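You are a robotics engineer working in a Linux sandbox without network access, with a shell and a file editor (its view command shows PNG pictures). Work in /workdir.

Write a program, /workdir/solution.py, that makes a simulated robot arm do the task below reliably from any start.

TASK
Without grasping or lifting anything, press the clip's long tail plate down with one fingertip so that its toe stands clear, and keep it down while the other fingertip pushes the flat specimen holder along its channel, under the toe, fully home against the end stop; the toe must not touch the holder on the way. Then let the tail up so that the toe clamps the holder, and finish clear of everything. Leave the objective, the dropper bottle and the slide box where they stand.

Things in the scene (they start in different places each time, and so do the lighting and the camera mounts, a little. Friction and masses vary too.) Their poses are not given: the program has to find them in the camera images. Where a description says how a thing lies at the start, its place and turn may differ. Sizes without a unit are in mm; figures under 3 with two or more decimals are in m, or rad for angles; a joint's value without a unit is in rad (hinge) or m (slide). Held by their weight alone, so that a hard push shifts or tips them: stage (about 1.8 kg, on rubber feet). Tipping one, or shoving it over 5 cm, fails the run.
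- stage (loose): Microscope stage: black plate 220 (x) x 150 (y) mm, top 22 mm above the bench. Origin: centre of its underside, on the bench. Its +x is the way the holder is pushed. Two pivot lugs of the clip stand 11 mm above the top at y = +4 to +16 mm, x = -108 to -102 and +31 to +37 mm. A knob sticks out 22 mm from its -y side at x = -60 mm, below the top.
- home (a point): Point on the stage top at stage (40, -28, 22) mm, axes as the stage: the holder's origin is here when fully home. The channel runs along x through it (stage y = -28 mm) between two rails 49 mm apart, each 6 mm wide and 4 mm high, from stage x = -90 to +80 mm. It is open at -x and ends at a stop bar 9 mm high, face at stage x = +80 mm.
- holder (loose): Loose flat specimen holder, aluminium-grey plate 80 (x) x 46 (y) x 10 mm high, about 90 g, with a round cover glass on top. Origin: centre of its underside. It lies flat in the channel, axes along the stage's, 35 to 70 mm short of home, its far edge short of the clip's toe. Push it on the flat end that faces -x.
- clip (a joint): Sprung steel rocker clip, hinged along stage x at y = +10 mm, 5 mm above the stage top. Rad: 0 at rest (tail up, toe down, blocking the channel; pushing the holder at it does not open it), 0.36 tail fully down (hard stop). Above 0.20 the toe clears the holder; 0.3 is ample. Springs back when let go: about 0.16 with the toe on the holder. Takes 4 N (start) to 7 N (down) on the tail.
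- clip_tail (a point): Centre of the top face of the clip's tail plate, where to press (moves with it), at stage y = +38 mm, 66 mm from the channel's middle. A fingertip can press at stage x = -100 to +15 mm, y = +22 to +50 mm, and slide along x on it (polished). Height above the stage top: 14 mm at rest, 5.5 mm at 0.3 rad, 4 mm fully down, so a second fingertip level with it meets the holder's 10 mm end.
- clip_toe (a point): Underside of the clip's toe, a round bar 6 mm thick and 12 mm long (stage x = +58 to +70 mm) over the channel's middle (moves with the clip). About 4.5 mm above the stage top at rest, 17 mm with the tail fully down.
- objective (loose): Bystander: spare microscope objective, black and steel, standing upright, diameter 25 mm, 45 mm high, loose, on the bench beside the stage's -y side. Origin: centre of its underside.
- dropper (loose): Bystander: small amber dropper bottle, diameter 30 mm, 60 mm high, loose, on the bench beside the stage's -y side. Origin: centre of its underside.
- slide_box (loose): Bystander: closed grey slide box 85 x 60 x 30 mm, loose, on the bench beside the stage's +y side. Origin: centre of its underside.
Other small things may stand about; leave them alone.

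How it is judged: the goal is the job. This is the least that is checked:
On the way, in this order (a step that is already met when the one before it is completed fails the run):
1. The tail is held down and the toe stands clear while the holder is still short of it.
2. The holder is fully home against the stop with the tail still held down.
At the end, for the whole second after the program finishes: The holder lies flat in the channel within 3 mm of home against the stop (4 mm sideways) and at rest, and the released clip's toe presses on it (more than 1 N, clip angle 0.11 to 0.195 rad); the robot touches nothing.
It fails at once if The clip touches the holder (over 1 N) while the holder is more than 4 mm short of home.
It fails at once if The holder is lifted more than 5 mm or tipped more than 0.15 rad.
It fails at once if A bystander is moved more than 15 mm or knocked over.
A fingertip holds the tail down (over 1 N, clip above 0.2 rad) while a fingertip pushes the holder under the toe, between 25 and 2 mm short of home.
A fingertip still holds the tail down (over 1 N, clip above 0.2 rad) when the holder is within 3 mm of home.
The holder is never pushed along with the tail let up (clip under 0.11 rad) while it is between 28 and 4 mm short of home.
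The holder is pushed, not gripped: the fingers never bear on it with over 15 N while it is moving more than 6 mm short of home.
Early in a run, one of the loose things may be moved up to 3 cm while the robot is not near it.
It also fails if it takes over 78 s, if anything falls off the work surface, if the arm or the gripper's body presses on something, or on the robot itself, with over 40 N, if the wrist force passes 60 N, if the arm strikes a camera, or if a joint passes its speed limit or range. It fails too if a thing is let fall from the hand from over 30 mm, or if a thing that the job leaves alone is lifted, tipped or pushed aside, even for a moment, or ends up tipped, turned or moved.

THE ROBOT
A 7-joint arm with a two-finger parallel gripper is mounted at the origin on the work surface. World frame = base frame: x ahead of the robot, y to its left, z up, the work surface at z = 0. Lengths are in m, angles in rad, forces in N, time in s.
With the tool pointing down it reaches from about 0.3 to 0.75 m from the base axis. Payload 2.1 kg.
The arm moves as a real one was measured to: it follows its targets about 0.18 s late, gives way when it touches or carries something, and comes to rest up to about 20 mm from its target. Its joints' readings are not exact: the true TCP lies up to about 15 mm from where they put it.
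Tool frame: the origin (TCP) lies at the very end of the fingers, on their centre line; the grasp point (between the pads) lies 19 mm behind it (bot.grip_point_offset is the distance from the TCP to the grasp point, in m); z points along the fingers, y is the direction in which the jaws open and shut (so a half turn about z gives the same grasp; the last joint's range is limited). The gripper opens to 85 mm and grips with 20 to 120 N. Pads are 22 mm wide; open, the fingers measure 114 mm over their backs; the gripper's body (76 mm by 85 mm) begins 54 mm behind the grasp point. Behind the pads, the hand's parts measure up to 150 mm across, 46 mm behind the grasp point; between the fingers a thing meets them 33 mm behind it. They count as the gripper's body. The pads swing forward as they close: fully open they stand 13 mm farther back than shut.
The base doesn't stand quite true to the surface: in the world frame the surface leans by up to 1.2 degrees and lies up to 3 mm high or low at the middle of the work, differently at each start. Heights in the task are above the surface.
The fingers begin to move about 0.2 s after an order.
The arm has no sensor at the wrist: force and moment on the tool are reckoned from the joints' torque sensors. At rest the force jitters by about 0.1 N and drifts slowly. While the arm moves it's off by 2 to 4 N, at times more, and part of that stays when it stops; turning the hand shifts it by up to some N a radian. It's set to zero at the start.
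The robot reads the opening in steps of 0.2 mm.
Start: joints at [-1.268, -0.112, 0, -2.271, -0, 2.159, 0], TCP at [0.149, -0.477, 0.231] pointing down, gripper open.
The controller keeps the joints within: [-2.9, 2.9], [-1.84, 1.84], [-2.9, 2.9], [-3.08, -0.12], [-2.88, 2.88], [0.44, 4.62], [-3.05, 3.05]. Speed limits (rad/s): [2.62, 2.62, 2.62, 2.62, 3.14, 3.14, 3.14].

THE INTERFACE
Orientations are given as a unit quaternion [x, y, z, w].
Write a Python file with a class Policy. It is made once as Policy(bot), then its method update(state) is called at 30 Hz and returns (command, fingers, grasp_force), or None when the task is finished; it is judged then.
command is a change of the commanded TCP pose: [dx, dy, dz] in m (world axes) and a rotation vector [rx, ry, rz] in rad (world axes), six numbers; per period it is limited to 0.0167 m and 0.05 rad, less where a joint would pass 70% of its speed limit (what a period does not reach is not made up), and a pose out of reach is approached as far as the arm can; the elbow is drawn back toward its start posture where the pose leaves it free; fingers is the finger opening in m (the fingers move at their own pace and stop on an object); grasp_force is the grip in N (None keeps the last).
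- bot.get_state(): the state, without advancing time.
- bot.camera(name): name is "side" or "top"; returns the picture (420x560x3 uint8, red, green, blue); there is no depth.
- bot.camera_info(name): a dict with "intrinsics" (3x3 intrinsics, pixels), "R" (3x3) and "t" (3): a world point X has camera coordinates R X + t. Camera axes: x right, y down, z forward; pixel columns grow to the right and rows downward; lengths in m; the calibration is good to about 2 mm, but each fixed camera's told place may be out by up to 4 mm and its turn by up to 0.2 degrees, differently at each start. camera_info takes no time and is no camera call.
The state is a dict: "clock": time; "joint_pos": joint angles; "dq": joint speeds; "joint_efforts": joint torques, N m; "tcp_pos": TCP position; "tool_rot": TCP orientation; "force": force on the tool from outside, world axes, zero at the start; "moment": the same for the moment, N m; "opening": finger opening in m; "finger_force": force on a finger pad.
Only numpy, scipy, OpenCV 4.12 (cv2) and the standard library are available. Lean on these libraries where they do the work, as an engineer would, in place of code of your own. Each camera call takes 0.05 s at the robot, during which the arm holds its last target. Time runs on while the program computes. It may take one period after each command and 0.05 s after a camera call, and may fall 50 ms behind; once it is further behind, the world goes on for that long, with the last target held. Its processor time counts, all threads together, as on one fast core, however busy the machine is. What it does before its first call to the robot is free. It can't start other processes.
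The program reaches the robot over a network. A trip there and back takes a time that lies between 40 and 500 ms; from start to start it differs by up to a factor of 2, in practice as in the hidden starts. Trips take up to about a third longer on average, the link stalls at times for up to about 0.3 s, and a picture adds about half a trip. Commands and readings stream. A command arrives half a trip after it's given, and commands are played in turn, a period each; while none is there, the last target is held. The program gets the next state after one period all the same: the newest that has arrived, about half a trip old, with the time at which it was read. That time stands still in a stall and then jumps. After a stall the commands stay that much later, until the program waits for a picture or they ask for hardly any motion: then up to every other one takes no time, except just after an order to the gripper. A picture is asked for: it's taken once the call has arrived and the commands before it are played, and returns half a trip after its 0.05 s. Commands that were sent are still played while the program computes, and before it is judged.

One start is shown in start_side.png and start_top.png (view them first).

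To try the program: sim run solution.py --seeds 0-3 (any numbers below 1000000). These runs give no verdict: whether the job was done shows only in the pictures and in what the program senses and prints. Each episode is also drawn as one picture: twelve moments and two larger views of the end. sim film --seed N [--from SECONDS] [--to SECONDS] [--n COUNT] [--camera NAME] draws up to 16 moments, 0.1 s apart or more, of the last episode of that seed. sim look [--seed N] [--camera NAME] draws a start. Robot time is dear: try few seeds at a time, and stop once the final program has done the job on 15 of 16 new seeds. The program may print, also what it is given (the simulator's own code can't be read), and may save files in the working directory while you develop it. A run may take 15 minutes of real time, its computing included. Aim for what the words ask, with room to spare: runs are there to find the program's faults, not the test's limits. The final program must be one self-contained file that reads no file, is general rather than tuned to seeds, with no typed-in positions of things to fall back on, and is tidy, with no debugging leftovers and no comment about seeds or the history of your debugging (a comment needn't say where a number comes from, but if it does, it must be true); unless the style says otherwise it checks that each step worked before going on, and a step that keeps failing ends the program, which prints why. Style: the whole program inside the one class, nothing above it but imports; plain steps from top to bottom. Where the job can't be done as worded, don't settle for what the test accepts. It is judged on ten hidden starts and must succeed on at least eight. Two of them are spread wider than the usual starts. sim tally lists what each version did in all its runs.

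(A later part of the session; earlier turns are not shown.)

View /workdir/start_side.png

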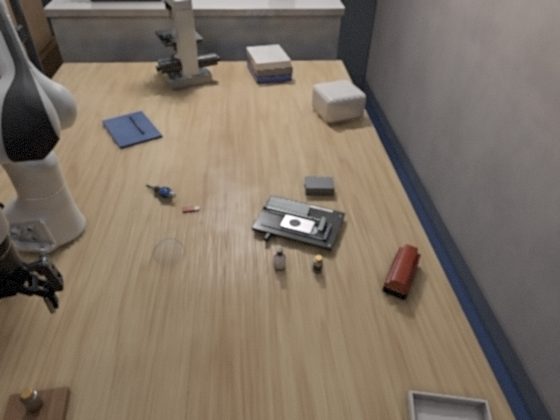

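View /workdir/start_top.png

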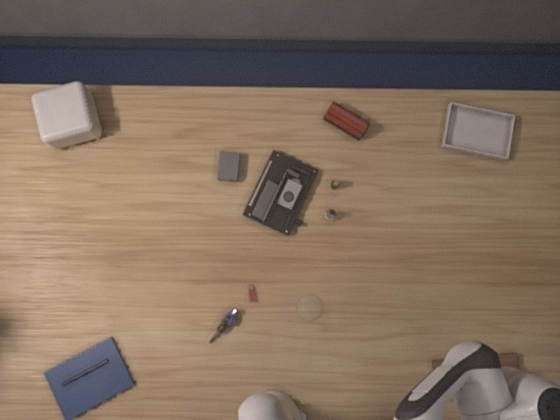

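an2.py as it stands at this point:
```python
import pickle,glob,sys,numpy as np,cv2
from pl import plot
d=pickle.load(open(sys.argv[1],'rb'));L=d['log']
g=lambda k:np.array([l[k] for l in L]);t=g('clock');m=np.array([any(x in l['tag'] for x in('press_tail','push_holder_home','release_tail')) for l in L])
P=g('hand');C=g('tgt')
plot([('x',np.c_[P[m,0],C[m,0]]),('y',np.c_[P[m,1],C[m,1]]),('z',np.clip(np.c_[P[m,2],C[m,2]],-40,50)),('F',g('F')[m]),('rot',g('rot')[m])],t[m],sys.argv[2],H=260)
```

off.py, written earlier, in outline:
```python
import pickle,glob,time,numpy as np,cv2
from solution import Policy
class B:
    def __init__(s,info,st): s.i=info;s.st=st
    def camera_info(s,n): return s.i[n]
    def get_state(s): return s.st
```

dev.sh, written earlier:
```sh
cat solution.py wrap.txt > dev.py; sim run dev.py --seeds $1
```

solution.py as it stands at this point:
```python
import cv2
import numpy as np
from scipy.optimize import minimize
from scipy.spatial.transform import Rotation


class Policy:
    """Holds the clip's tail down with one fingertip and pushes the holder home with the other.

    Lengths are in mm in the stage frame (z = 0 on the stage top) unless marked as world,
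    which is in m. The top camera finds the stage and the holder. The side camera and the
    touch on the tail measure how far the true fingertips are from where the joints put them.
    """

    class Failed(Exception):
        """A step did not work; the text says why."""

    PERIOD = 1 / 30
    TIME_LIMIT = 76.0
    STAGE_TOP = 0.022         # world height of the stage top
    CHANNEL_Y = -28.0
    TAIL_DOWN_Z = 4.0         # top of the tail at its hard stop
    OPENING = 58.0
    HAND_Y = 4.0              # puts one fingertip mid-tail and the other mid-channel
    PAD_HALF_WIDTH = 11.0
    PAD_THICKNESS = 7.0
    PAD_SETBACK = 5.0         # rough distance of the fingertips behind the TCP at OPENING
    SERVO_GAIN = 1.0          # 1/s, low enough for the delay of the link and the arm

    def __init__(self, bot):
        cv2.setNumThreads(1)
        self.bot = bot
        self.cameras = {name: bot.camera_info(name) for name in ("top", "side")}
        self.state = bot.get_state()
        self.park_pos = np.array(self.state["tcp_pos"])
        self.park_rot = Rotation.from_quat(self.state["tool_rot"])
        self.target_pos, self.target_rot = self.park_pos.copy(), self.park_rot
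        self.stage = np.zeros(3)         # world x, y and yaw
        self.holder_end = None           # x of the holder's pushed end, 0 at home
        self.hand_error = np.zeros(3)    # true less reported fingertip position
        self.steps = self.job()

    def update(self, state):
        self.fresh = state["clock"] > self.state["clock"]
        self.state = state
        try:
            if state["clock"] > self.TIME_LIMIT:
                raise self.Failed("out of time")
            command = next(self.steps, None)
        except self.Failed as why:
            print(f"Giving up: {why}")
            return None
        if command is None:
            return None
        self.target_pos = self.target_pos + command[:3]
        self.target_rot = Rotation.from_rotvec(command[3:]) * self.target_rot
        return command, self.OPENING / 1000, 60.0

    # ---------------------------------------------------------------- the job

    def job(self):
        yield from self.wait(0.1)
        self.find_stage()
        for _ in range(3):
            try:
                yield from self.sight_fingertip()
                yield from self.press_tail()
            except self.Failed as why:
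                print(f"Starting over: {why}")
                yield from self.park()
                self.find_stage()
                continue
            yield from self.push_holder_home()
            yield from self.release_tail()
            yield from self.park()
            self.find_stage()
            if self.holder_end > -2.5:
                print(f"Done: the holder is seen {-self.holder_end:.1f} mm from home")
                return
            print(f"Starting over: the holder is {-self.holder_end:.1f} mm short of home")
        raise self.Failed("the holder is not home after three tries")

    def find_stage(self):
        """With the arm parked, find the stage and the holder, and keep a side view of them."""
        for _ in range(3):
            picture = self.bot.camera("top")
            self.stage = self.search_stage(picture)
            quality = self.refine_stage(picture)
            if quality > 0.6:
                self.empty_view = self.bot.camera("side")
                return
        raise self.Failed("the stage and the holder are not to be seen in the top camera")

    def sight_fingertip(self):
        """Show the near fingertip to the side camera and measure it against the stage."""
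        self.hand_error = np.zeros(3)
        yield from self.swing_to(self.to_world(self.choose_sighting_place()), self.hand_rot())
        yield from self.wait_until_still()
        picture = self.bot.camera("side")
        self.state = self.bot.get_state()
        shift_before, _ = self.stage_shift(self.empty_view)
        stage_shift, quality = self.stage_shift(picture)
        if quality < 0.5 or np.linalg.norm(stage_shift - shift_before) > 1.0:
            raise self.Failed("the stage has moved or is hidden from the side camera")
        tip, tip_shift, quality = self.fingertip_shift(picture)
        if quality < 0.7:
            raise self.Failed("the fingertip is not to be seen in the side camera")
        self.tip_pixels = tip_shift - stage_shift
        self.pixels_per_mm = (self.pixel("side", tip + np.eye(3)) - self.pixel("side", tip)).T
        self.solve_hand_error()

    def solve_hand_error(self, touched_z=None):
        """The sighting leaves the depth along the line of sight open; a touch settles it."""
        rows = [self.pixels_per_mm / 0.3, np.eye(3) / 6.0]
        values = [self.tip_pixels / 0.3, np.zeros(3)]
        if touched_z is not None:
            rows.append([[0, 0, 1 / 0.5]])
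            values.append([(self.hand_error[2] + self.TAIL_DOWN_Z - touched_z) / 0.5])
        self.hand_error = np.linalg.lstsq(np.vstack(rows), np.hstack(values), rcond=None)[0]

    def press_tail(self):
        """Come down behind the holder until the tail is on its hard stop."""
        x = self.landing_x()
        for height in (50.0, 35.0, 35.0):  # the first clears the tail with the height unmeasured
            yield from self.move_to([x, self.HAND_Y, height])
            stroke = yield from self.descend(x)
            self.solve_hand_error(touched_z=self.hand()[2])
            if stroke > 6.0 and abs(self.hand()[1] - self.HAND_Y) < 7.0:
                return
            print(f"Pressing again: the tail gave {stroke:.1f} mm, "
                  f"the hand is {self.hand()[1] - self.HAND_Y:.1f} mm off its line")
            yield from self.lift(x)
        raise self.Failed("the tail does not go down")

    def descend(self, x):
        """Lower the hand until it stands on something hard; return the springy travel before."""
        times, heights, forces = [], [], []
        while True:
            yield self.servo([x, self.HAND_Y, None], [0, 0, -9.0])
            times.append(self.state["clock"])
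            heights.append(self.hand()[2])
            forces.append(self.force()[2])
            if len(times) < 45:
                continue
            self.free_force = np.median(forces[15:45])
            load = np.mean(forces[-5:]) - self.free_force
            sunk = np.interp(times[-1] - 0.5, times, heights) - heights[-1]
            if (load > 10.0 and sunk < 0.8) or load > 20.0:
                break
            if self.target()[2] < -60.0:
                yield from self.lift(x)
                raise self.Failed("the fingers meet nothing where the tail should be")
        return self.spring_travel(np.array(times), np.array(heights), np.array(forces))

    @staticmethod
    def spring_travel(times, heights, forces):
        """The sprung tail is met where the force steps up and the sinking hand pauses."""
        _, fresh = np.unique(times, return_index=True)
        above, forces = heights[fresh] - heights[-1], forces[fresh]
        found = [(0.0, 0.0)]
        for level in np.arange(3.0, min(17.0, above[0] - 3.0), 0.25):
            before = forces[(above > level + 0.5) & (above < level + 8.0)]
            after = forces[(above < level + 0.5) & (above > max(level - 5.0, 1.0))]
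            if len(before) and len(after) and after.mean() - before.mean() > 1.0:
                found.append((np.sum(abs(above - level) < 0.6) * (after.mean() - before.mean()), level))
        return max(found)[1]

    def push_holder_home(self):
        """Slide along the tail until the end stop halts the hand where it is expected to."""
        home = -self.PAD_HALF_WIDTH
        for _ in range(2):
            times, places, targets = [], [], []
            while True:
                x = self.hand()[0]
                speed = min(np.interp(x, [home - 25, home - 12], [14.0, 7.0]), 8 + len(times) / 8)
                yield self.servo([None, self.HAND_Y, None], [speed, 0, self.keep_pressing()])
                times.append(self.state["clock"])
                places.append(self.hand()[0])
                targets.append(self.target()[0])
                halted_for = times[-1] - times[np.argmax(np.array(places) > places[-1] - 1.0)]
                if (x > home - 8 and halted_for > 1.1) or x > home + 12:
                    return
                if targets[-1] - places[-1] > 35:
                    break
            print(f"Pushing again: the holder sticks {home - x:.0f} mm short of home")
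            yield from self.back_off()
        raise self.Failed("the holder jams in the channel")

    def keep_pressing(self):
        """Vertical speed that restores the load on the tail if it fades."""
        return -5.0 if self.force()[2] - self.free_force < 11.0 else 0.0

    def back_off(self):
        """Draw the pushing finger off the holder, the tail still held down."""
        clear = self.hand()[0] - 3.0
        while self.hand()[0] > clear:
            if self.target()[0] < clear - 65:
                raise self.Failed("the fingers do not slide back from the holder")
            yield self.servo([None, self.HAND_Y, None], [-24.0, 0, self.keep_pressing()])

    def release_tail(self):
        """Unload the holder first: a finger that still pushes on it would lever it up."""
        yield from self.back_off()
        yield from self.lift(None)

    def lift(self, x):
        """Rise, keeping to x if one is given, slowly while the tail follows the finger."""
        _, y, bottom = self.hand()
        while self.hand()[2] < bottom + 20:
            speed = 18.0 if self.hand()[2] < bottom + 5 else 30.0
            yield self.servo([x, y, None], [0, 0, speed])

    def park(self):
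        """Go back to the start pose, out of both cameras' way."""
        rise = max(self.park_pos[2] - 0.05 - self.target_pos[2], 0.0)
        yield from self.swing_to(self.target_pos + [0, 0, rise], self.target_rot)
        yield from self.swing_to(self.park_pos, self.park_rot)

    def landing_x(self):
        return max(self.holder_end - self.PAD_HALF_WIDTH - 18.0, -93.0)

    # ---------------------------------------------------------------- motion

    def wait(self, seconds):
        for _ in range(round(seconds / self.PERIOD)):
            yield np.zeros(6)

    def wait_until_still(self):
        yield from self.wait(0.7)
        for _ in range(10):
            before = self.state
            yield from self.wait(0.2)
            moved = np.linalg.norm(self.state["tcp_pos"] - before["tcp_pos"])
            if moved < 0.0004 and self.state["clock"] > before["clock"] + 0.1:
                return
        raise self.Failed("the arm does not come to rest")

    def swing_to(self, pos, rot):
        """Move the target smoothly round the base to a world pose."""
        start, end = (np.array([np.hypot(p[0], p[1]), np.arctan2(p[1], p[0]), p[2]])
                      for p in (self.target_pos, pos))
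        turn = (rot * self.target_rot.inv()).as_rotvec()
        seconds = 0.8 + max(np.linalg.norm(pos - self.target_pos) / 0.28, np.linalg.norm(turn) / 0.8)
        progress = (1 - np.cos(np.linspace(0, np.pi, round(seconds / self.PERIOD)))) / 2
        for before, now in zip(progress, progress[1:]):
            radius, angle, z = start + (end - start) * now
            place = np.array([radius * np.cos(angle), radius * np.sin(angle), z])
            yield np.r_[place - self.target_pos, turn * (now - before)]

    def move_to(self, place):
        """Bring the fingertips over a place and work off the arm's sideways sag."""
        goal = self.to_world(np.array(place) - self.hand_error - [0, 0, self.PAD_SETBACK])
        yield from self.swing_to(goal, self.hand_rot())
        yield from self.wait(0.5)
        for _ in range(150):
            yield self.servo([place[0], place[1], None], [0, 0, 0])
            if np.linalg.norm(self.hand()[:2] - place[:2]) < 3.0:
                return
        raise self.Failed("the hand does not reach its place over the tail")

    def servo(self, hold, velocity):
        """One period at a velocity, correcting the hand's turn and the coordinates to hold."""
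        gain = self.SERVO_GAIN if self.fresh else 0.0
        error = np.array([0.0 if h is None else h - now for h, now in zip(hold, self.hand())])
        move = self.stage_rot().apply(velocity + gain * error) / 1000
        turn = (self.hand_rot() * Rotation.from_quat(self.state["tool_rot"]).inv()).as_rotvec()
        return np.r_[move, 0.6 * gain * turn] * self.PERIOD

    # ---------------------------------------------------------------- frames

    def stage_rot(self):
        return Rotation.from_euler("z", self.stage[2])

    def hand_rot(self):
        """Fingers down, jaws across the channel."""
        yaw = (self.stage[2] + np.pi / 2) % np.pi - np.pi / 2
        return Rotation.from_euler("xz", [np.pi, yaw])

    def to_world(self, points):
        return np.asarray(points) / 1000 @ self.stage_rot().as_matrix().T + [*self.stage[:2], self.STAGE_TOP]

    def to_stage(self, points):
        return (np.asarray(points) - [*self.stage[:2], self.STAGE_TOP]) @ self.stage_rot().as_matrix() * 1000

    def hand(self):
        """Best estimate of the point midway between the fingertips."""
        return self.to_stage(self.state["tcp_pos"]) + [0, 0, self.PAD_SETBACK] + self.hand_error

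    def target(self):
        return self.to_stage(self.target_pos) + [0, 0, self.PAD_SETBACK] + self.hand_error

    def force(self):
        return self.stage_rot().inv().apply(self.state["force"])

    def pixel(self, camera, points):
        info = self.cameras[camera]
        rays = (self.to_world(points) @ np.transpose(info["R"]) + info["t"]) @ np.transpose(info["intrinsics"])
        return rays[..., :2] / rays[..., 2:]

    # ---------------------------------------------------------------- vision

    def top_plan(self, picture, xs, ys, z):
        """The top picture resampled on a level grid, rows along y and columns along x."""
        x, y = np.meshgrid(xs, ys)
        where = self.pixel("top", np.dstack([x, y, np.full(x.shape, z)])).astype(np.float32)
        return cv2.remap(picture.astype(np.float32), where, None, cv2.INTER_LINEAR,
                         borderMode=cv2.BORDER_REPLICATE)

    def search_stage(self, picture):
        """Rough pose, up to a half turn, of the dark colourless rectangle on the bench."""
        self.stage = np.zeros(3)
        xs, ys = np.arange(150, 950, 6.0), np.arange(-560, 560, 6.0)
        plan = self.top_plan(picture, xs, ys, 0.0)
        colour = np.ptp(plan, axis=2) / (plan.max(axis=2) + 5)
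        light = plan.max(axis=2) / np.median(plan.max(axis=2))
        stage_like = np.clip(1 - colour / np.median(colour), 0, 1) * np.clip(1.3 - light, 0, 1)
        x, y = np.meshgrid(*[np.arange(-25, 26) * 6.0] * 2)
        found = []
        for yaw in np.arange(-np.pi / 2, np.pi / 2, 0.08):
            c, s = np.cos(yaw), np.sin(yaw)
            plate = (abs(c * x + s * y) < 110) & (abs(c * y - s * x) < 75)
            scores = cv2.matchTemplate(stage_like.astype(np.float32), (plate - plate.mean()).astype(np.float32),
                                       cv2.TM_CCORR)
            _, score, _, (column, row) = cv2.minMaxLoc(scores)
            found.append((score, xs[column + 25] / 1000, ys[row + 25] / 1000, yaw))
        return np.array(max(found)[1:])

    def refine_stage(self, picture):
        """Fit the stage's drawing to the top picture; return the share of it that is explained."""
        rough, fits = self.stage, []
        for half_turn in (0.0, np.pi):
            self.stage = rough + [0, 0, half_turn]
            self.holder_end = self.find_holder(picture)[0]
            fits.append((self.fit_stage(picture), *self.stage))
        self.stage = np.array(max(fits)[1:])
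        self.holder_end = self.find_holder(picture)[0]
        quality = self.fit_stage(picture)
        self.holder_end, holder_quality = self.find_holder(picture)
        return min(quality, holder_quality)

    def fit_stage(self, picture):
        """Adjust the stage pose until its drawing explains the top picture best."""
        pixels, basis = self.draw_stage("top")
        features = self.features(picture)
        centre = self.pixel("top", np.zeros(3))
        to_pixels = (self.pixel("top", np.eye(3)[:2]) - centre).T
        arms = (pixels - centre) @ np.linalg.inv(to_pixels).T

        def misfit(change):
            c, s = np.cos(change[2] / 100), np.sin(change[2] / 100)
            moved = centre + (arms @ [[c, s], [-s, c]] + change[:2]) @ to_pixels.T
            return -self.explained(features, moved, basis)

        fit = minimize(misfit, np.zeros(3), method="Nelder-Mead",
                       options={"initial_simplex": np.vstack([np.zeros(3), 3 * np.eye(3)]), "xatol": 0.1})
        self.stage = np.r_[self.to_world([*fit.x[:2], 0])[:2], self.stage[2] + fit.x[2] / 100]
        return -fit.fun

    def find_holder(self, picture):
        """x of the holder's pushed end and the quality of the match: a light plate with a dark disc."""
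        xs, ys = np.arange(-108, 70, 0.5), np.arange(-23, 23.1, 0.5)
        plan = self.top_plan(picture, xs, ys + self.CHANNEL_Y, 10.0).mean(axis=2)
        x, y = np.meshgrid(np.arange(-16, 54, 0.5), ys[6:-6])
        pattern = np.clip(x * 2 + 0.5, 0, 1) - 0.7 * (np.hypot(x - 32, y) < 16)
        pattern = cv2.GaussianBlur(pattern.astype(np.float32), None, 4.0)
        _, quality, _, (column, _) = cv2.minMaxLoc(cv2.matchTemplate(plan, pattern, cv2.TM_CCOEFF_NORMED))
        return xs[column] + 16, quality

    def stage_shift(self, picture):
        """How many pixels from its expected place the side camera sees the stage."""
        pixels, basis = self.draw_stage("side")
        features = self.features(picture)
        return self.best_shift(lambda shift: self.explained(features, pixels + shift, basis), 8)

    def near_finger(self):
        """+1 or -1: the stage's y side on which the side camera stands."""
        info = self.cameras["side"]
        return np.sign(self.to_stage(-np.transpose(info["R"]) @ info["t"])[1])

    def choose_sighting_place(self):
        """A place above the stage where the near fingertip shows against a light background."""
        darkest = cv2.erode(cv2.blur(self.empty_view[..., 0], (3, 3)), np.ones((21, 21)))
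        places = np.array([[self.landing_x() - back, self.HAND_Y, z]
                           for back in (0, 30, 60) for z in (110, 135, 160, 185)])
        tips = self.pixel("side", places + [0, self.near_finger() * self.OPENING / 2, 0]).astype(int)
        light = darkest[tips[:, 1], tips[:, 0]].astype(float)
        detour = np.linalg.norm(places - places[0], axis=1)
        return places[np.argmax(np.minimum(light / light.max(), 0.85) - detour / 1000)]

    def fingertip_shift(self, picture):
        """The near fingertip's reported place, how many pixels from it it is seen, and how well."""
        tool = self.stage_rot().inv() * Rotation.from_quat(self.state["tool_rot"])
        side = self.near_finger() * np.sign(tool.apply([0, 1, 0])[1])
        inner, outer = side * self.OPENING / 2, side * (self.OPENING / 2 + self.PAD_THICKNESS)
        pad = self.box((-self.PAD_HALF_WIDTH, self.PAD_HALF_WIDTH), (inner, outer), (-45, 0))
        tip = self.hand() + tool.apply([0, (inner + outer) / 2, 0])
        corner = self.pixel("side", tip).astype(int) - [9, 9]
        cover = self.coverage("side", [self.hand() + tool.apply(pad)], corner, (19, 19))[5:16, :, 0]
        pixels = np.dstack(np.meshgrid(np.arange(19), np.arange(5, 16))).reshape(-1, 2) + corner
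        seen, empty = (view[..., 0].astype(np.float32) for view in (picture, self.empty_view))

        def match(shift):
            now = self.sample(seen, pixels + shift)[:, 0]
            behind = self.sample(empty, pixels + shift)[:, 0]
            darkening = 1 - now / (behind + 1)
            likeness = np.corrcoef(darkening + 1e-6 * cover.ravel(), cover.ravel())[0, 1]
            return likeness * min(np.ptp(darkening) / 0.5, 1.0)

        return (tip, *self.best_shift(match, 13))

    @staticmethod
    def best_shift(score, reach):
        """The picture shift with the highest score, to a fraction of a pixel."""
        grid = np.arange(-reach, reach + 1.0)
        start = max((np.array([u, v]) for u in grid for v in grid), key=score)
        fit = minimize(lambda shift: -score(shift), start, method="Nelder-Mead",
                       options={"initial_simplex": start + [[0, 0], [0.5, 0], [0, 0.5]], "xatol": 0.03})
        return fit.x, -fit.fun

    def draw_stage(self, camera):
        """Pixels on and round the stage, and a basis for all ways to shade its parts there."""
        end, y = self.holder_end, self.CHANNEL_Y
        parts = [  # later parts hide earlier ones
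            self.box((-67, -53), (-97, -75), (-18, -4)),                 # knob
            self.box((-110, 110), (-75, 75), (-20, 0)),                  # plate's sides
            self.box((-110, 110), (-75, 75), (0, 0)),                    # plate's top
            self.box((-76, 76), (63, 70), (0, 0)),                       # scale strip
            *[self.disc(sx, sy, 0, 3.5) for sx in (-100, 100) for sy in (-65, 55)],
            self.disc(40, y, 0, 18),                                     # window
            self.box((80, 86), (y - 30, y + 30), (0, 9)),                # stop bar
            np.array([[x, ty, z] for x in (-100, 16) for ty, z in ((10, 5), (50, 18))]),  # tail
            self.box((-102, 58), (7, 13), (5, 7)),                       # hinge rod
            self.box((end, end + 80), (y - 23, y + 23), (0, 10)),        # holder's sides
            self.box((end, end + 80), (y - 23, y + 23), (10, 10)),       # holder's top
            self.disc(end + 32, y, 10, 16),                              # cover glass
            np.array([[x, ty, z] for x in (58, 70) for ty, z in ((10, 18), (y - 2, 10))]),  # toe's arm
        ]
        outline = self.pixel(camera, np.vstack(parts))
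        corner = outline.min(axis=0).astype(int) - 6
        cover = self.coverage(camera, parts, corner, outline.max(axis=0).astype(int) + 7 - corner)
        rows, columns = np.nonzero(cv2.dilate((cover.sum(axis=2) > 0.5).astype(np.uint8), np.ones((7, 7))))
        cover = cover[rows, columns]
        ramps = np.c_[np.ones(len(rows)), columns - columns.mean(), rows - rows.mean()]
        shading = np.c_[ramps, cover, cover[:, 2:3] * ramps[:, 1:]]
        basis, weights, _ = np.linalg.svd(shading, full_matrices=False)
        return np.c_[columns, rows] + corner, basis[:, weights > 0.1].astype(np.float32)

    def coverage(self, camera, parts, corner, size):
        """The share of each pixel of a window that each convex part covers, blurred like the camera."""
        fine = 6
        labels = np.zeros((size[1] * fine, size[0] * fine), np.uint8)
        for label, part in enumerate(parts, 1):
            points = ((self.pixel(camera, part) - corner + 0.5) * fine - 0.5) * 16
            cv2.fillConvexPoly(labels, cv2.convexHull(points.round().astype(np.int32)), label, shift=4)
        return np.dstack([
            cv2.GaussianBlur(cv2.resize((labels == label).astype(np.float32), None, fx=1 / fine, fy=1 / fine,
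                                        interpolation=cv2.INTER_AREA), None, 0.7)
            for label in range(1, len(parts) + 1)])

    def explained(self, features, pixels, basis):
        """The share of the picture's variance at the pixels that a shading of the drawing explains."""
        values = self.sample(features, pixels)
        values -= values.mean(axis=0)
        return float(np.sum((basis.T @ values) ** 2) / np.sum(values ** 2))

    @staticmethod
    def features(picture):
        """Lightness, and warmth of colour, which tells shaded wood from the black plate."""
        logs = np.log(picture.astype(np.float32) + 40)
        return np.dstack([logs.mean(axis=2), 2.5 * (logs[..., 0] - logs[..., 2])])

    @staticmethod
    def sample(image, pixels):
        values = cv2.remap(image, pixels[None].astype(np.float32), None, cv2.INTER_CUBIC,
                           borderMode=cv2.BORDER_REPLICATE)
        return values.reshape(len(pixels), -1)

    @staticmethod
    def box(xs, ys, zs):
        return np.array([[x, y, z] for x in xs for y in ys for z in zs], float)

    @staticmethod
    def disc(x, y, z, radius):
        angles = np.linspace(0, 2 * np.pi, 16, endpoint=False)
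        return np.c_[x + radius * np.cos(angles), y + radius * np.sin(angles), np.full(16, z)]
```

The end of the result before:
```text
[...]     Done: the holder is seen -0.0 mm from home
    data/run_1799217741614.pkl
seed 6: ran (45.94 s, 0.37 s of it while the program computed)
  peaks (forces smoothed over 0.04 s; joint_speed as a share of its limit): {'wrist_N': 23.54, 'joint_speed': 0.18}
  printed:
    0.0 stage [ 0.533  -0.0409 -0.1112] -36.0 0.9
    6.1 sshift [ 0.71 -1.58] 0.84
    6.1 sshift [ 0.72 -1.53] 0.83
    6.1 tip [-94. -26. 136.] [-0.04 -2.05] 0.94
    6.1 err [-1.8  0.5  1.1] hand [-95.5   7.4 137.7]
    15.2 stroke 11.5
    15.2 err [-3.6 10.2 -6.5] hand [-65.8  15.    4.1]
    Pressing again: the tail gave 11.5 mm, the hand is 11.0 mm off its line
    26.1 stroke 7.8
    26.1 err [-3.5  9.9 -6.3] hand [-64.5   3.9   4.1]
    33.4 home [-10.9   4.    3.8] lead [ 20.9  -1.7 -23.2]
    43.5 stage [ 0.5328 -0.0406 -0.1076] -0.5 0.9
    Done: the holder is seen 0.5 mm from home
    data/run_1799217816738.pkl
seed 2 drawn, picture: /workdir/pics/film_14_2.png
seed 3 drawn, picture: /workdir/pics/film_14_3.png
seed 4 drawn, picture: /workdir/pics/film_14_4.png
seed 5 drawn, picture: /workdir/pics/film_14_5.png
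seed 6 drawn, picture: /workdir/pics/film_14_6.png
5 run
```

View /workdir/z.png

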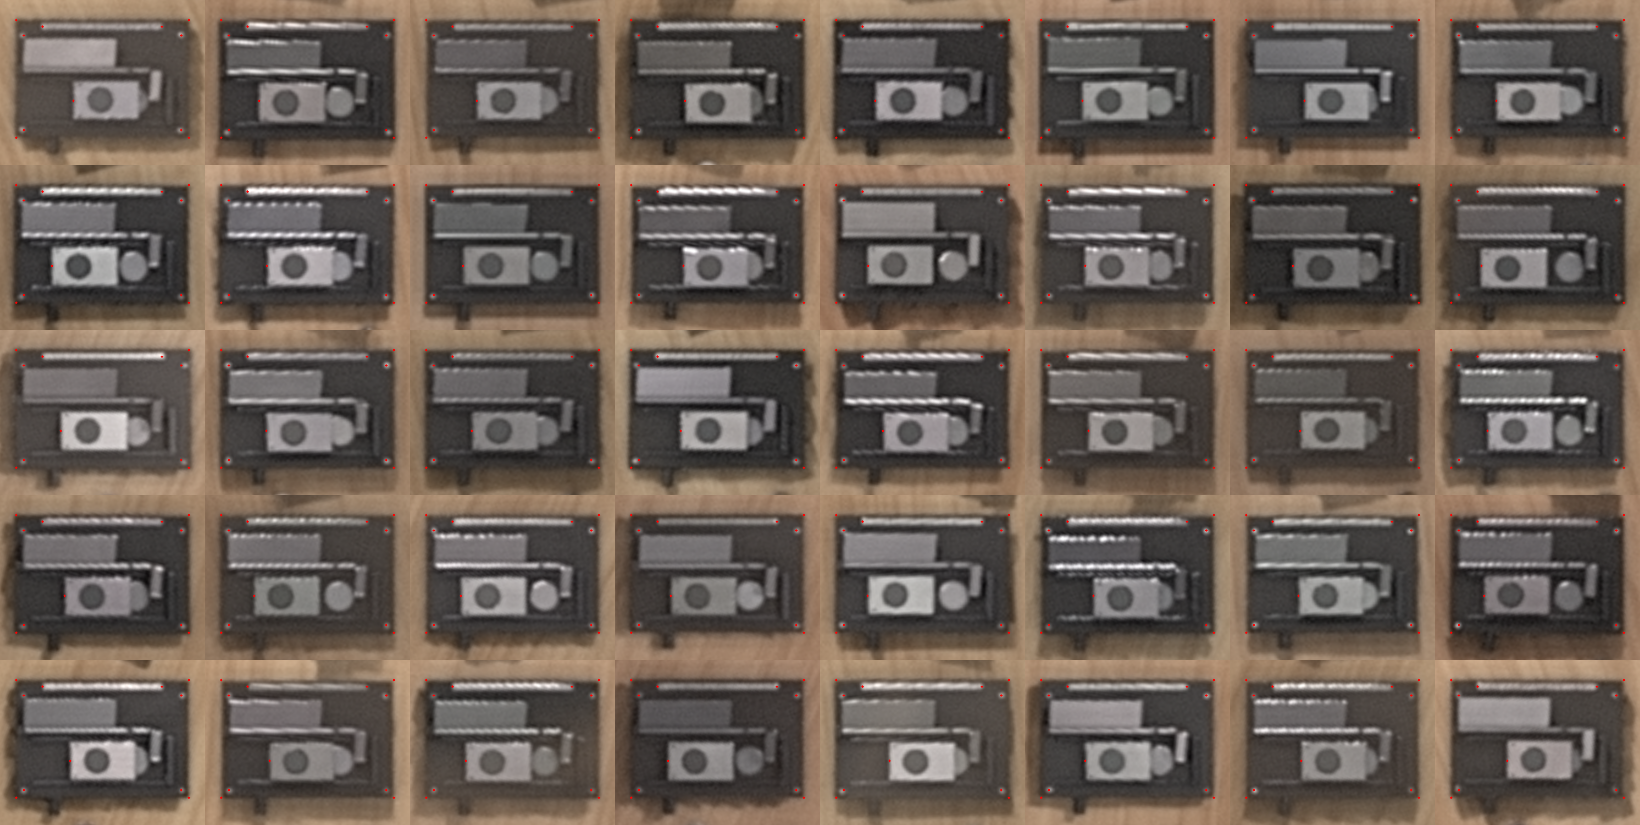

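```bash
cd /workdir; python3 an2.py data/run_1799217713890.pkl z.png; python3 - <<'E'
import pickle,glob,numpy as np,cv2
o=[]
for f in sorted(glob.glob('data/run*')):
    d=pickle.load(open(f,'rb'));T=[p for n,p,s in d['pics'] if n=='top']
    o.append(np.clip(128+2*(T[-1].astype(int)-T[0]),0,255).astype(np.uint8)[60:360,80:480,::-1])
o.append(o[0]*0)
cv2.imwrite('z2.png',np.vstack([np.hstack(o[:4]),np.hstack(o[4:8])]))
E
```

View /workdir/z.png

View /workdir/z2.png

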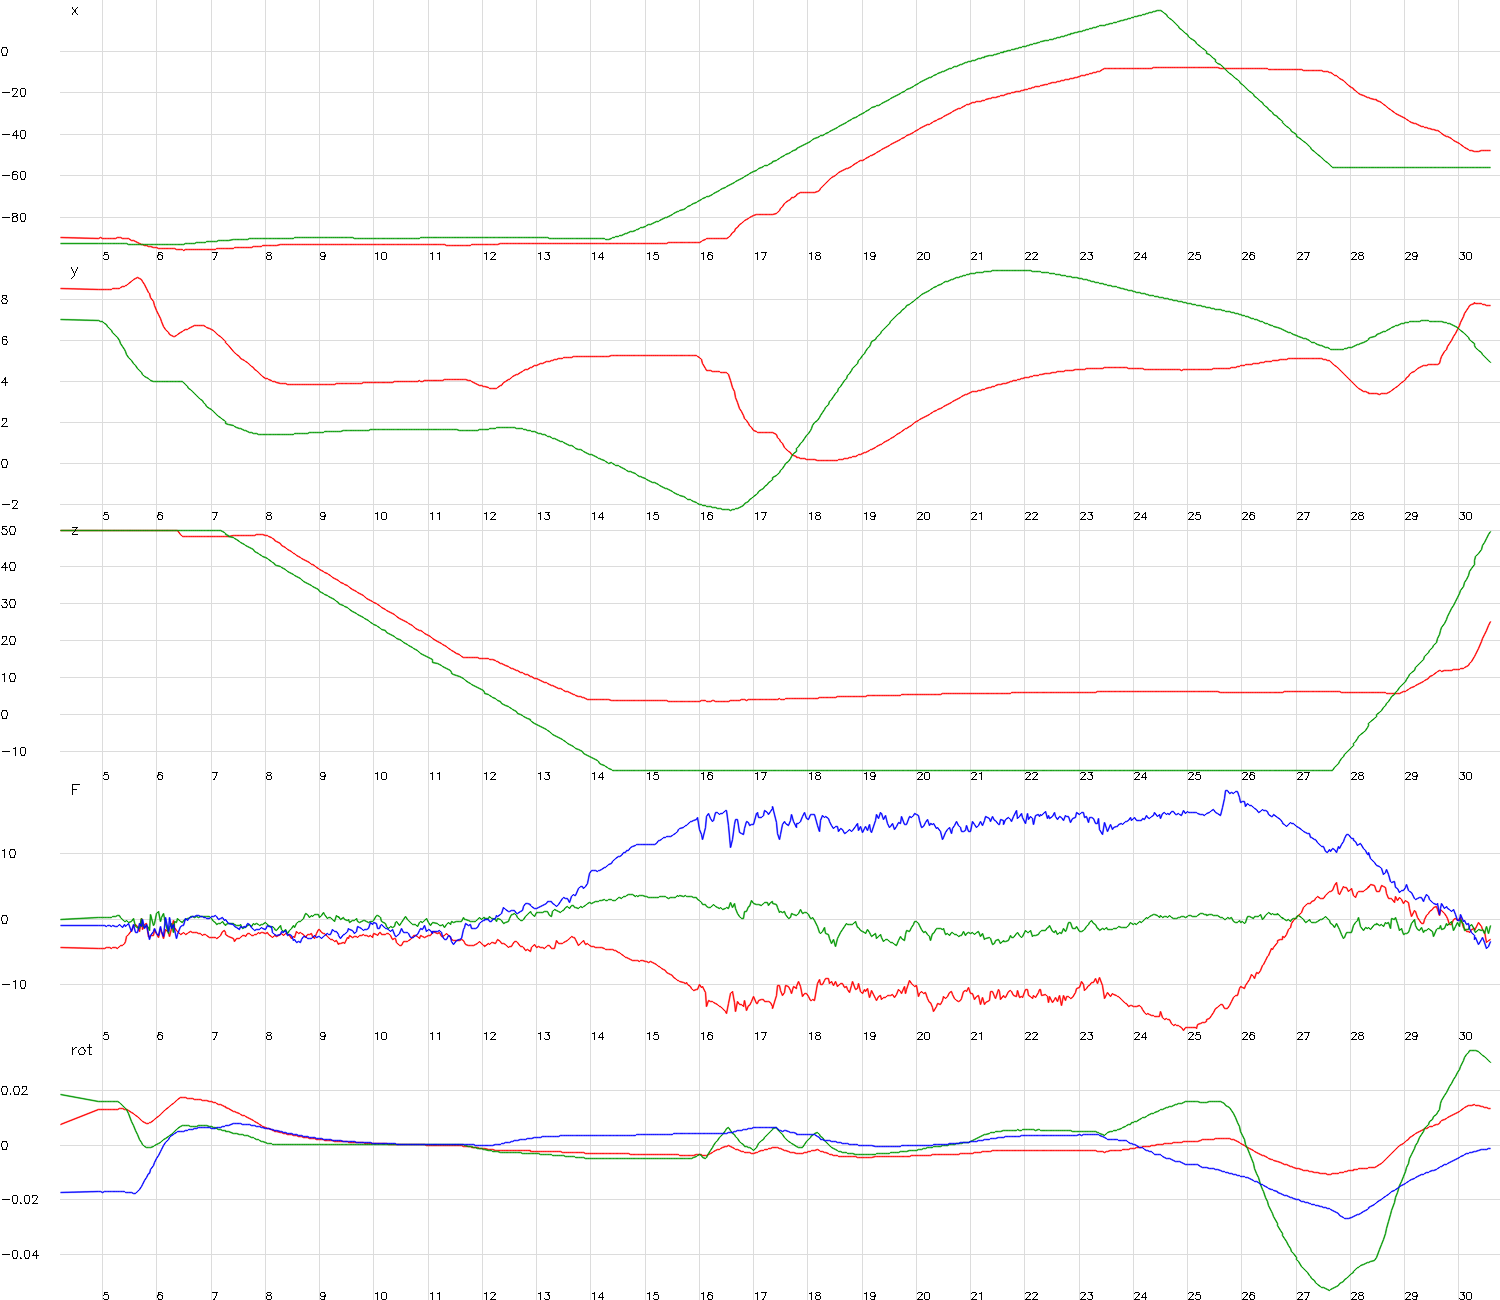

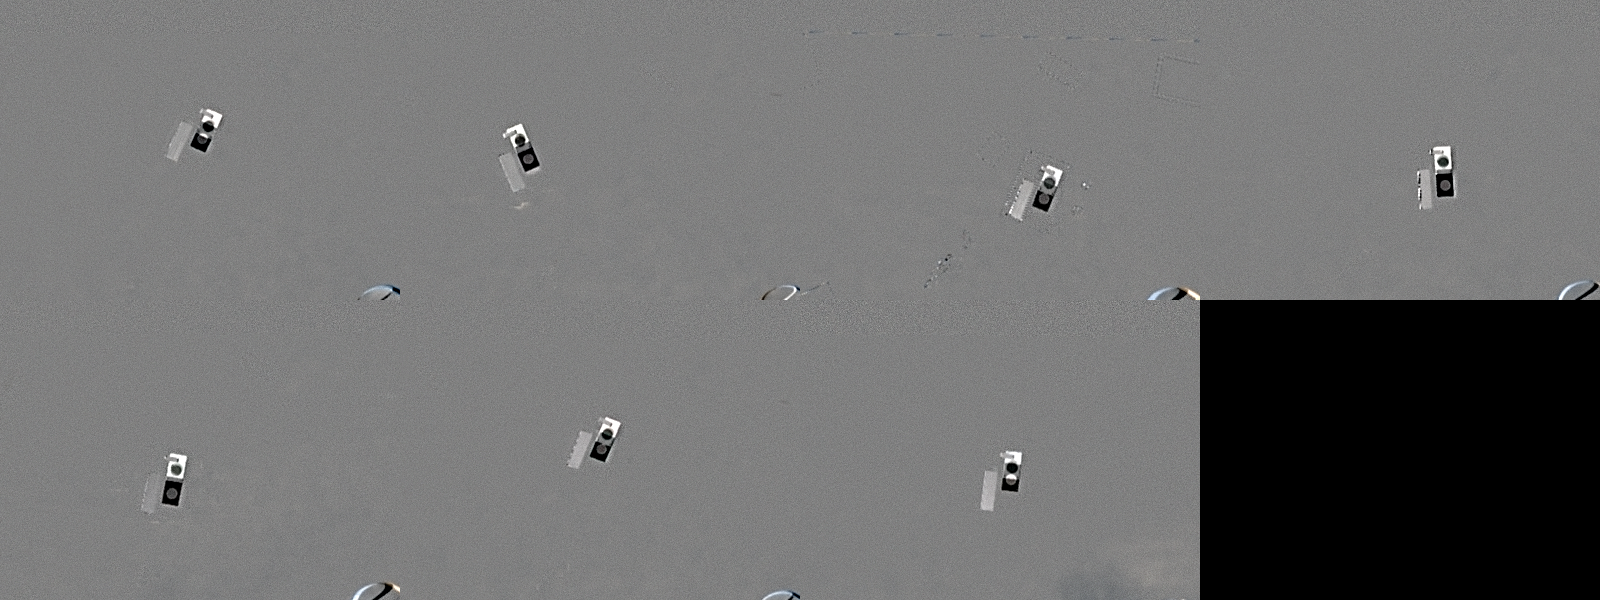

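```bash
cd /workdir; python3 - <<'E'
s=open('solution.py').read()
def rep(a,b):
    global s
    assert s.count(a)==1,a
    s=s.replace(a,b)
def between(a,b,new):
    global s
    i=s.index(a);j=s.index(b,i);s=s[:i]+new+s[j:]
rep('HAND_Y = 4.0 ','HAND_Y = 3.0 ');rep('PAD_SETBACK = 5.0 ','PAD_SETBACK = 3.0 ')
rep('''    TAIL_DOWN_Z = 4.0         # top of the tail at its hard stop
''','''    HINGE_Y = 10.0
    TAIL_DOWN_Z = 4.0         # top of the tail at its hard stop
    TAIL_SLOPE = 10 / 28      # the tail's stroke per mm from the hinge
''')
rep('''        self.steps = self.job()
''','''        self.fresh = True                # the state is newer than the one before it
        self.empty_view = None           # side picture with the arm parked
        self.sighting = None             # fingertip's offset in that camera: pixels per mm, pixels
        self.free_force = 0.0            # vertical force reading with nothing touched
        self.steps = self.job()
''')
between('    def job(self):','    def sight_fingertip','''    def job(self):
        yield from self.wait(0.1)
        self.find_stage()
        for _ in range(4):
            if self.state["clock"] > self.TIME_LIMIT - 28:
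                raise self.Failed("no time is left for another try")
            try:
                yield from self.sight_fingertip()
                yield from self.press_tail()
            except self.Failed as why:
                print(f"Starting over: {why}")
                yield from self.park()
                self.find_stage()
                continue
            yield from self.push_holder_home()
            yield from self.release_tail()
            yield from self.park()
            self.find_stage()
            if self.holder_end > -2.5:
                print(f"Done: the holder is seen {abs(self.holder_end):.1f} mm from home")
                return
            print(f"Starting over: the holder is {-self.holder_end:.1f} mm short of home")
        raise self.Failed("the holder is not home after four tries")

    def find_stage(self):
        """With the arm parked, keep a side view of the scene and find the stage and the holder."""
        for _ in range(3):
            self.empty_view = self.bot.camera("side")
            picture = self.bot.camera("top")
            self.stage = self.search_stage(picture)
            if self.refine_stage(picture) > 0.6:
                return
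        raise self.Failed("the stage and the holder are not to be seen in the top camera")

''')
between('        tip, tip_shift, quality = self.fingertip_shift','    @staticmethod\n    def spring_travel','''        tip, tip_shift, quality = self.fingertip_shift(picture, stage_shift)
        if quality < 0.7:
            raise self.Failed("the fingertip is not to be seen in the side camera")
        pixels_per_mm = (self.pixel("side", tip + np.eye(3)) - self.pixel("side", tip)).T
        self.sighting = pixels_per_mm, tip_shift - stage_shift
        self.solve_hand_error([])

    def solve_hand_error(self, touches):
        """Weigh the sighting, which leaves the depth open, with touches: (axis, error, spread)."""
        pixels_per_mm, pixels = self.sighting
        facts = [(pixels_per_mm[0], pixels[0], 0.3), (pixels_per_mm[1], pixels[1], 0.6)]
        facts += [(axis, 0.0, 7.0) for axis in np.eye(3)]
        facts += [(np.eye(3)[axis], error, spread) for axis, error, spread in touches]
        rows, values, spreads = map(np.array, zip(*facts))
        self.hand_error = np.linalg.lstsq(rows / spreads[:, None], values / spreads, rcond=None)[0]

    def press_tail(self):
        """Put the tail on its hard stop; its height and stroke tell where the fingertip is."""
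        x = self.landing_x()
        for height in (50.0, 35.0, 35.0):  # the first clears the tail with the height unmeasured
            yield from self.move_to([x, self.HAND_Y, height])
            stroke, contact_y = yield from self.descend(x)
            touches = [(2, self.hand_error[2] + self.TAIL_DOWN_Z - self.hand()[2], 0.5)]
            if 4.0 < stroke < 13.0:  # a longer stroke is that of the tail's edge
                true_y = self.HINGE_Y + stroke / self.TAIL_SLOPE - self.OPENING / 2 - self.PAD_THICKNESS
                touches.append((1, self.hand_error[1] + true_y - contact_y, 2.0))
            self.solve_hand_error(touches)
            off_line = self.hand()[1] - self.HAND_Y
            if stroke > 6.5 and abs(off_line) < 7.0:
                return
            print(f"Pressing again: the tail gave {stroke:.1f} mm, the hand is {off_line:.1f} mm off its line")
            yield from self.lift(x)
        raise self.Failed("the fingertip does not get the tail down")

    def descend(self, x):
        """Lower the hand onto something hard; return the sprung travel and the y where it began."""
        times, ys, heights, forces = [], [], [], []
        while True:
            yield self.servo([x, self.HAND_Y, None], [0, 0, -9.0])
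            times.append(self.state["clock"])
            ys.append(self.hand()[1])
            heights.append(self.hand()[2])
            forces.append(self.force()[2])
            if len(times) < 45:
                continue
            self.free_force = np.median(forces[15:45])
            load = np.mean(forces[-5:]) - self.free_force
            sunk = np.interp(times[-1] - 0.5, times, heights) - heights[-1]
            if (load > 10.0 and sunk < 0.8) or load > 20.0:
                break
            if self.target()[2] < -60.0:
                yield from self.lift(x)
                raise self.Failed("the fingers meet nothing where the tail should be")
        stroke = self.spring_travel(np.array(times), np.array(heights), np.array(forces))
        return stroke, ys[np.argmax(np.array(heights) <= heights[-1] + stroke)]

''')
between('                halted_for = ','            print(f"Pushing again','''                halt = np.argmax(np.array(places) > places[-1] - 1.0)
                strain = targets[-1] - targets[halt]  # how far the target has gone on since the halt
                if x > home + 12 or (x > home - 8 and strain > 7.5 and times[-1] - times[halt] > 1.1):
                    return
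                if strain > (20.0 if places[-1] > places[0] + 5 else 55.0):  # breaking away takes more
                    break
''')
rep('''        return max(self.holder_end - self.PAD_HALF_WIDTH - 18.0, -93.0)''','''        """Well behind the holder, but no farther than the tail reaches."""
        return max(self.holder_end - self.PAD_HALF_WIDTH - 45.0, -92.0)''')
rep('''        return self.best_shift(lambda shift: self.explained(features, pixels + shift, basis), 8)''','''        return self.best_shift(lambda shift: self.explained(features, pixels + shift, basis), np.zeros(2))''')
rep('def fingertip_shift(self, picture):','def fingertip_shift(self, picture, expected_shift):')
rep('astype(int) - [9, 9]','astype(int) - [13, 9]');rep('corner, (19, 19))[5:16','corner, (27, 19))[5:16');rep('np.arange(19), np.arange(5, 16)','np.arange(27), np.arange(5, 16)')
rep('self.best_shift(match, 13)','self.best_shift(match, expected_shift)')
rep('''    def best_shift(score, reach):
        """The picture shift with the highest score, to a fraction of a pixel."""
        grid = np.arange(-reach, reach + 1.0)
        start = max((np.array([u, v]) for u in grid for v in grid), key=score)''','''    def best_shift(score, centre):
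        """The picture shift near a centre with the highest score, to a fraction of a pixel."""
        grid = np.arange(-9.0, 10.0)
        start = max((centre + [u, v] for u in grid for v in grid if np.hypot(u, v) <= 9), key=score)''')
rep('for back in (0, 30, 60)','for back in (0, 25, 50)')
open('solution.py','w').write(s)
w=open('wrap.txt').read()
w=w.replace("s.tip_pixels,s.pixels_per_mm","s.sighting").replace("fingertip_shift(s,p)","fingertip_shift(s,p,e)").replace("fingertip_shift(p)","fingertip_shift(p,e)").replace("round(r,1)); return","np.round(r,1)); return")
open('wrap.txt','w').write(w)
E
cat > off2.py <<'E'
from off import *
import sys
for f in sorted(glob.glob('data/run*')):
    d=pickle.load(open(f,'rb'));S=[(p,s) for n,p,s in d['pics'] if n=='side'];T=[p for n,p,s in d['pics'] if n=='top']
    P=Policy(B(d['info'],S[1][1]));P.stage=P.search_stage(T[0]);P.refine_stage(T[0]);P.empty_view=S[0][0]
    sh,q=P.stage_shift(S[1][0]);keep=[]
    P.best_shift=lambda sc,c:(keep.append(sc),Policy.best_shift(sc,c))[1]
    _,t,q=P.fingertip_shift(S[1][0],sh)
    sec=max((keep[0](t+[u,v]),u,v) for u in range(-16,17) for v in range(-16,17) if np.hypot(u,v)>4)
    print((t-sh).round(2),round(q,2),np.round(sec,2))
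E
python3 off2.py
```

```text
[ 0.13 -2.05] 0.95 [ 0.72 -1.   -4.  ]
[-3.24 -3.59] 0.96 [ 0.72 -1.   -4.  ]
[ 1.86 -3.49] 0.95 [ 0.7 -1.  -4. ]
[-0.06 -2.97] 0.96 [ 0.76  0.   -9.  ]
[-2.06 -2.2 ] 0.95 [ 0.75 -1.   -4.  ]
[-2.7  -0.79] 0.96 [ 0.72 -1.   -4.  ]
[-0.76 -1.27] 0.94 [ 0.75 -1.   -4.  ]
```

```bash
cd /workdir; bash dev.sh 200-205 | grep -v -e sshift -e drawn
```

```text
seed 200: ran (37.06 s, 0.36 s of it while the program computed)
  peaks (forces smoothed over 0.04 s; joint_speed as a share of its limit): {'wrist_N': 22.36, 'joint_speed': 0.19}
  printed:
    0.0 stage [ 0.5586  0.0935 -0.2857] -51.0 0.88
    5.4 tip [-95. -29. 114.] [-1.04 -3.16] 0.94
    5.4 err [-7.8 -0.2  3.3] hand [-102.9    3.2  117.5]
    15.3 stroke [10.8  3.6]
    15.3 err [-8.5  1.6  0. ] hand [-92.7   7.    4.2]
    24.2 home [-11.5   2.1   6.4] lead [ 23.6  -2.9 -22.4]
    34.6 stage [ 0.5585  0.0933 -0.288 ] -0.5 0.85
    Done: the holder is seen 0.5 mm from home
    data/run_1799218059219.pkl
seed 201: ran (36.92 s, 0.33 s of it while the program computed)
  peaks (forces smoothed over 0.04 s; joint_speed as a share of its limit): {'wrist_N': 21.58, 'joint_speed': 0.18}
  printed:
    0.0 stage [0.5732 0.012  0.0804] -45.5 0.87
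    5.1 tip [-119.  -28.  114.] [ 0.74 -3.27] 0.97
    5.1 err [-1.4  4.8  6.4] hand [-120.2    9.   120.9]
    14.8 stroke [11.5  1.9]
    14.8 err [-1.2  9.4  2.1] hand [-90.5   8.3   4.1]
    24.1 home [-8.7  3.2  5.4] lead [ 22.    4.  -21.2]
    34.3 stage [0.5733 0.0122 0.0835] 0.5 0.87
    Done: the holder is seen 0.5 mm from home
    data/run_1799218060622.pkl
seed 202: ran (35.83 s, 0.39 s of it while the program computed)
  peaks (forces smoothed over 0.04 s; joint_speed as a share of its limit): {'wrist_N': 19.35, 'joint_speed': 0.17}
  printed:
    0.0 stage [ 0.6393 -0.0145  0.1661] -59.0 0.85
    5.0 tip [-144.  -28.  139.] [ 0.53 -3.88] 0.95
    5.0 err [0.8 5.1 6.9] hand [-142.9    9.9  145.9]
    14.3 stroke [11.5  3.1]
    14.3 err [ 1.6 10.   1.1] hand [-90.6   9.6   4.2]
    23.6 home [-7.3  3.7  4.6] lead [ 22.2   2.8 -19. ]
    33.4 stage [ 0.6392 -0.0144  0.1696] 0.0 0.86
    Done: the holder is seen 0.0 mm from home
    data/run_1799218061344.pkl
seed 203: ran (45.96 s, 0.33 s of it while the program computed)
  peaks (forces smoothed over 0.04 s; joint_speed as a share of its limit): {'wrist_N': 22.98, 'joint_speed': 0.16}
  printed:
    0.0 stage [ 0.6074 -0.0931 -0.2382] -59.0 0.88
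    5.2 tip [-95. -28. 138.] [-0.63 -3.71] 0.96
    5.2 err [-4.2  4.8  6.6] hand [-99.    9.  144.9]
    13.6 stroke [13.2  2.9]
    13.6 err [-6.2 14.8 -2.6] hand [-94.   14.8   4.1]
    Pressing again: the tail gave 13.2 mm, the hand is 11.8 mm off its line
    23.8 stroke [9.2 2.8]
    23.8 err [-6.  13.3 -2.5] hand [-90.9   1.8   4.2]
    33.3 home [-10.9   3.    5.6] lead [ 23.6  -5.3 -23.5]
    43.4 stage [ 0.6073 -0.0928 -0.237 ] 0.0 0.87
    Done: the holder is seen 0.0 mm from home
    data/run_1799218079110.pkl
seed 204: ran (36.56 s, 0.4 s of it while the program computed)
  peaks (forces smoothed over 0.04 s; joint_speed as a share of its limit): {'wrist_N': 20.91, 'joint_speed': 0.2}
  printed:
    0.0 stage [ 0.6537  0.1273 -0.2462] -71.0 0.89
    6.3 tip [-97. -34. 109.] [-1.05 -1.99] 0.96
    6.3 err [-1.4  0.9  1.8] hand [-98.1  -0.6 110.3]
    14.6 stroke [11.2  3.3]
    14.6 err [-2.2  5.1 -4.4] hand [-92.9   9.2   4.3]
    24.0 home [-10.7   2.9   5.1] lead [ 22.7  -3.6 -22.7]
    34.2 stage [ 0.6535  0.1276 -0.2428] -1.0 0.88
    Done: the holder is seen 1.0 mm from home
    data/run_1799218136140.pkl
seed 205: ran (47.73 s, 0.36 s of it while the program computed)
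  peaks (forces smoothed over 0.04 s; joint_speed as a share of its limit): {'wrist_N': 23.95, 'joint_speed': 0.16}
  printed:
    0.0 stage [ 0.6373 -0.1097 -0.278 ] -55.5 0.88
    5.8 tip [-99. -31. 136.] [-1.06 -2.97] 0.97
    5.8 err [-3.5  4.7  6.7] hand [-103.1    5.9  142.2]
    14.8 stroke [13.   3.3]
    14.8 err [-5.3 12.7 -0.5] hand [-93.1  13.2   4.1]
    Pressing again: the tail gave 13.0 mm, the hand is 10.2 mm off its line
    25.4 stroke [9.8 2.6]
    25.4 err [-5.2 12.1 -0.6] hand [-90.8   2.8   4.1]
    34.7 home [-11.9   3.    5.3] lead [ 24.4  -4.5 -25.3]
    45.1 stage [ 0.6374 -0.1094 -0.2776] 0.0 0.88
    Done: the holder is seen 0.0 mm from home
    data/run_1799218161780.pkl
6 run
```

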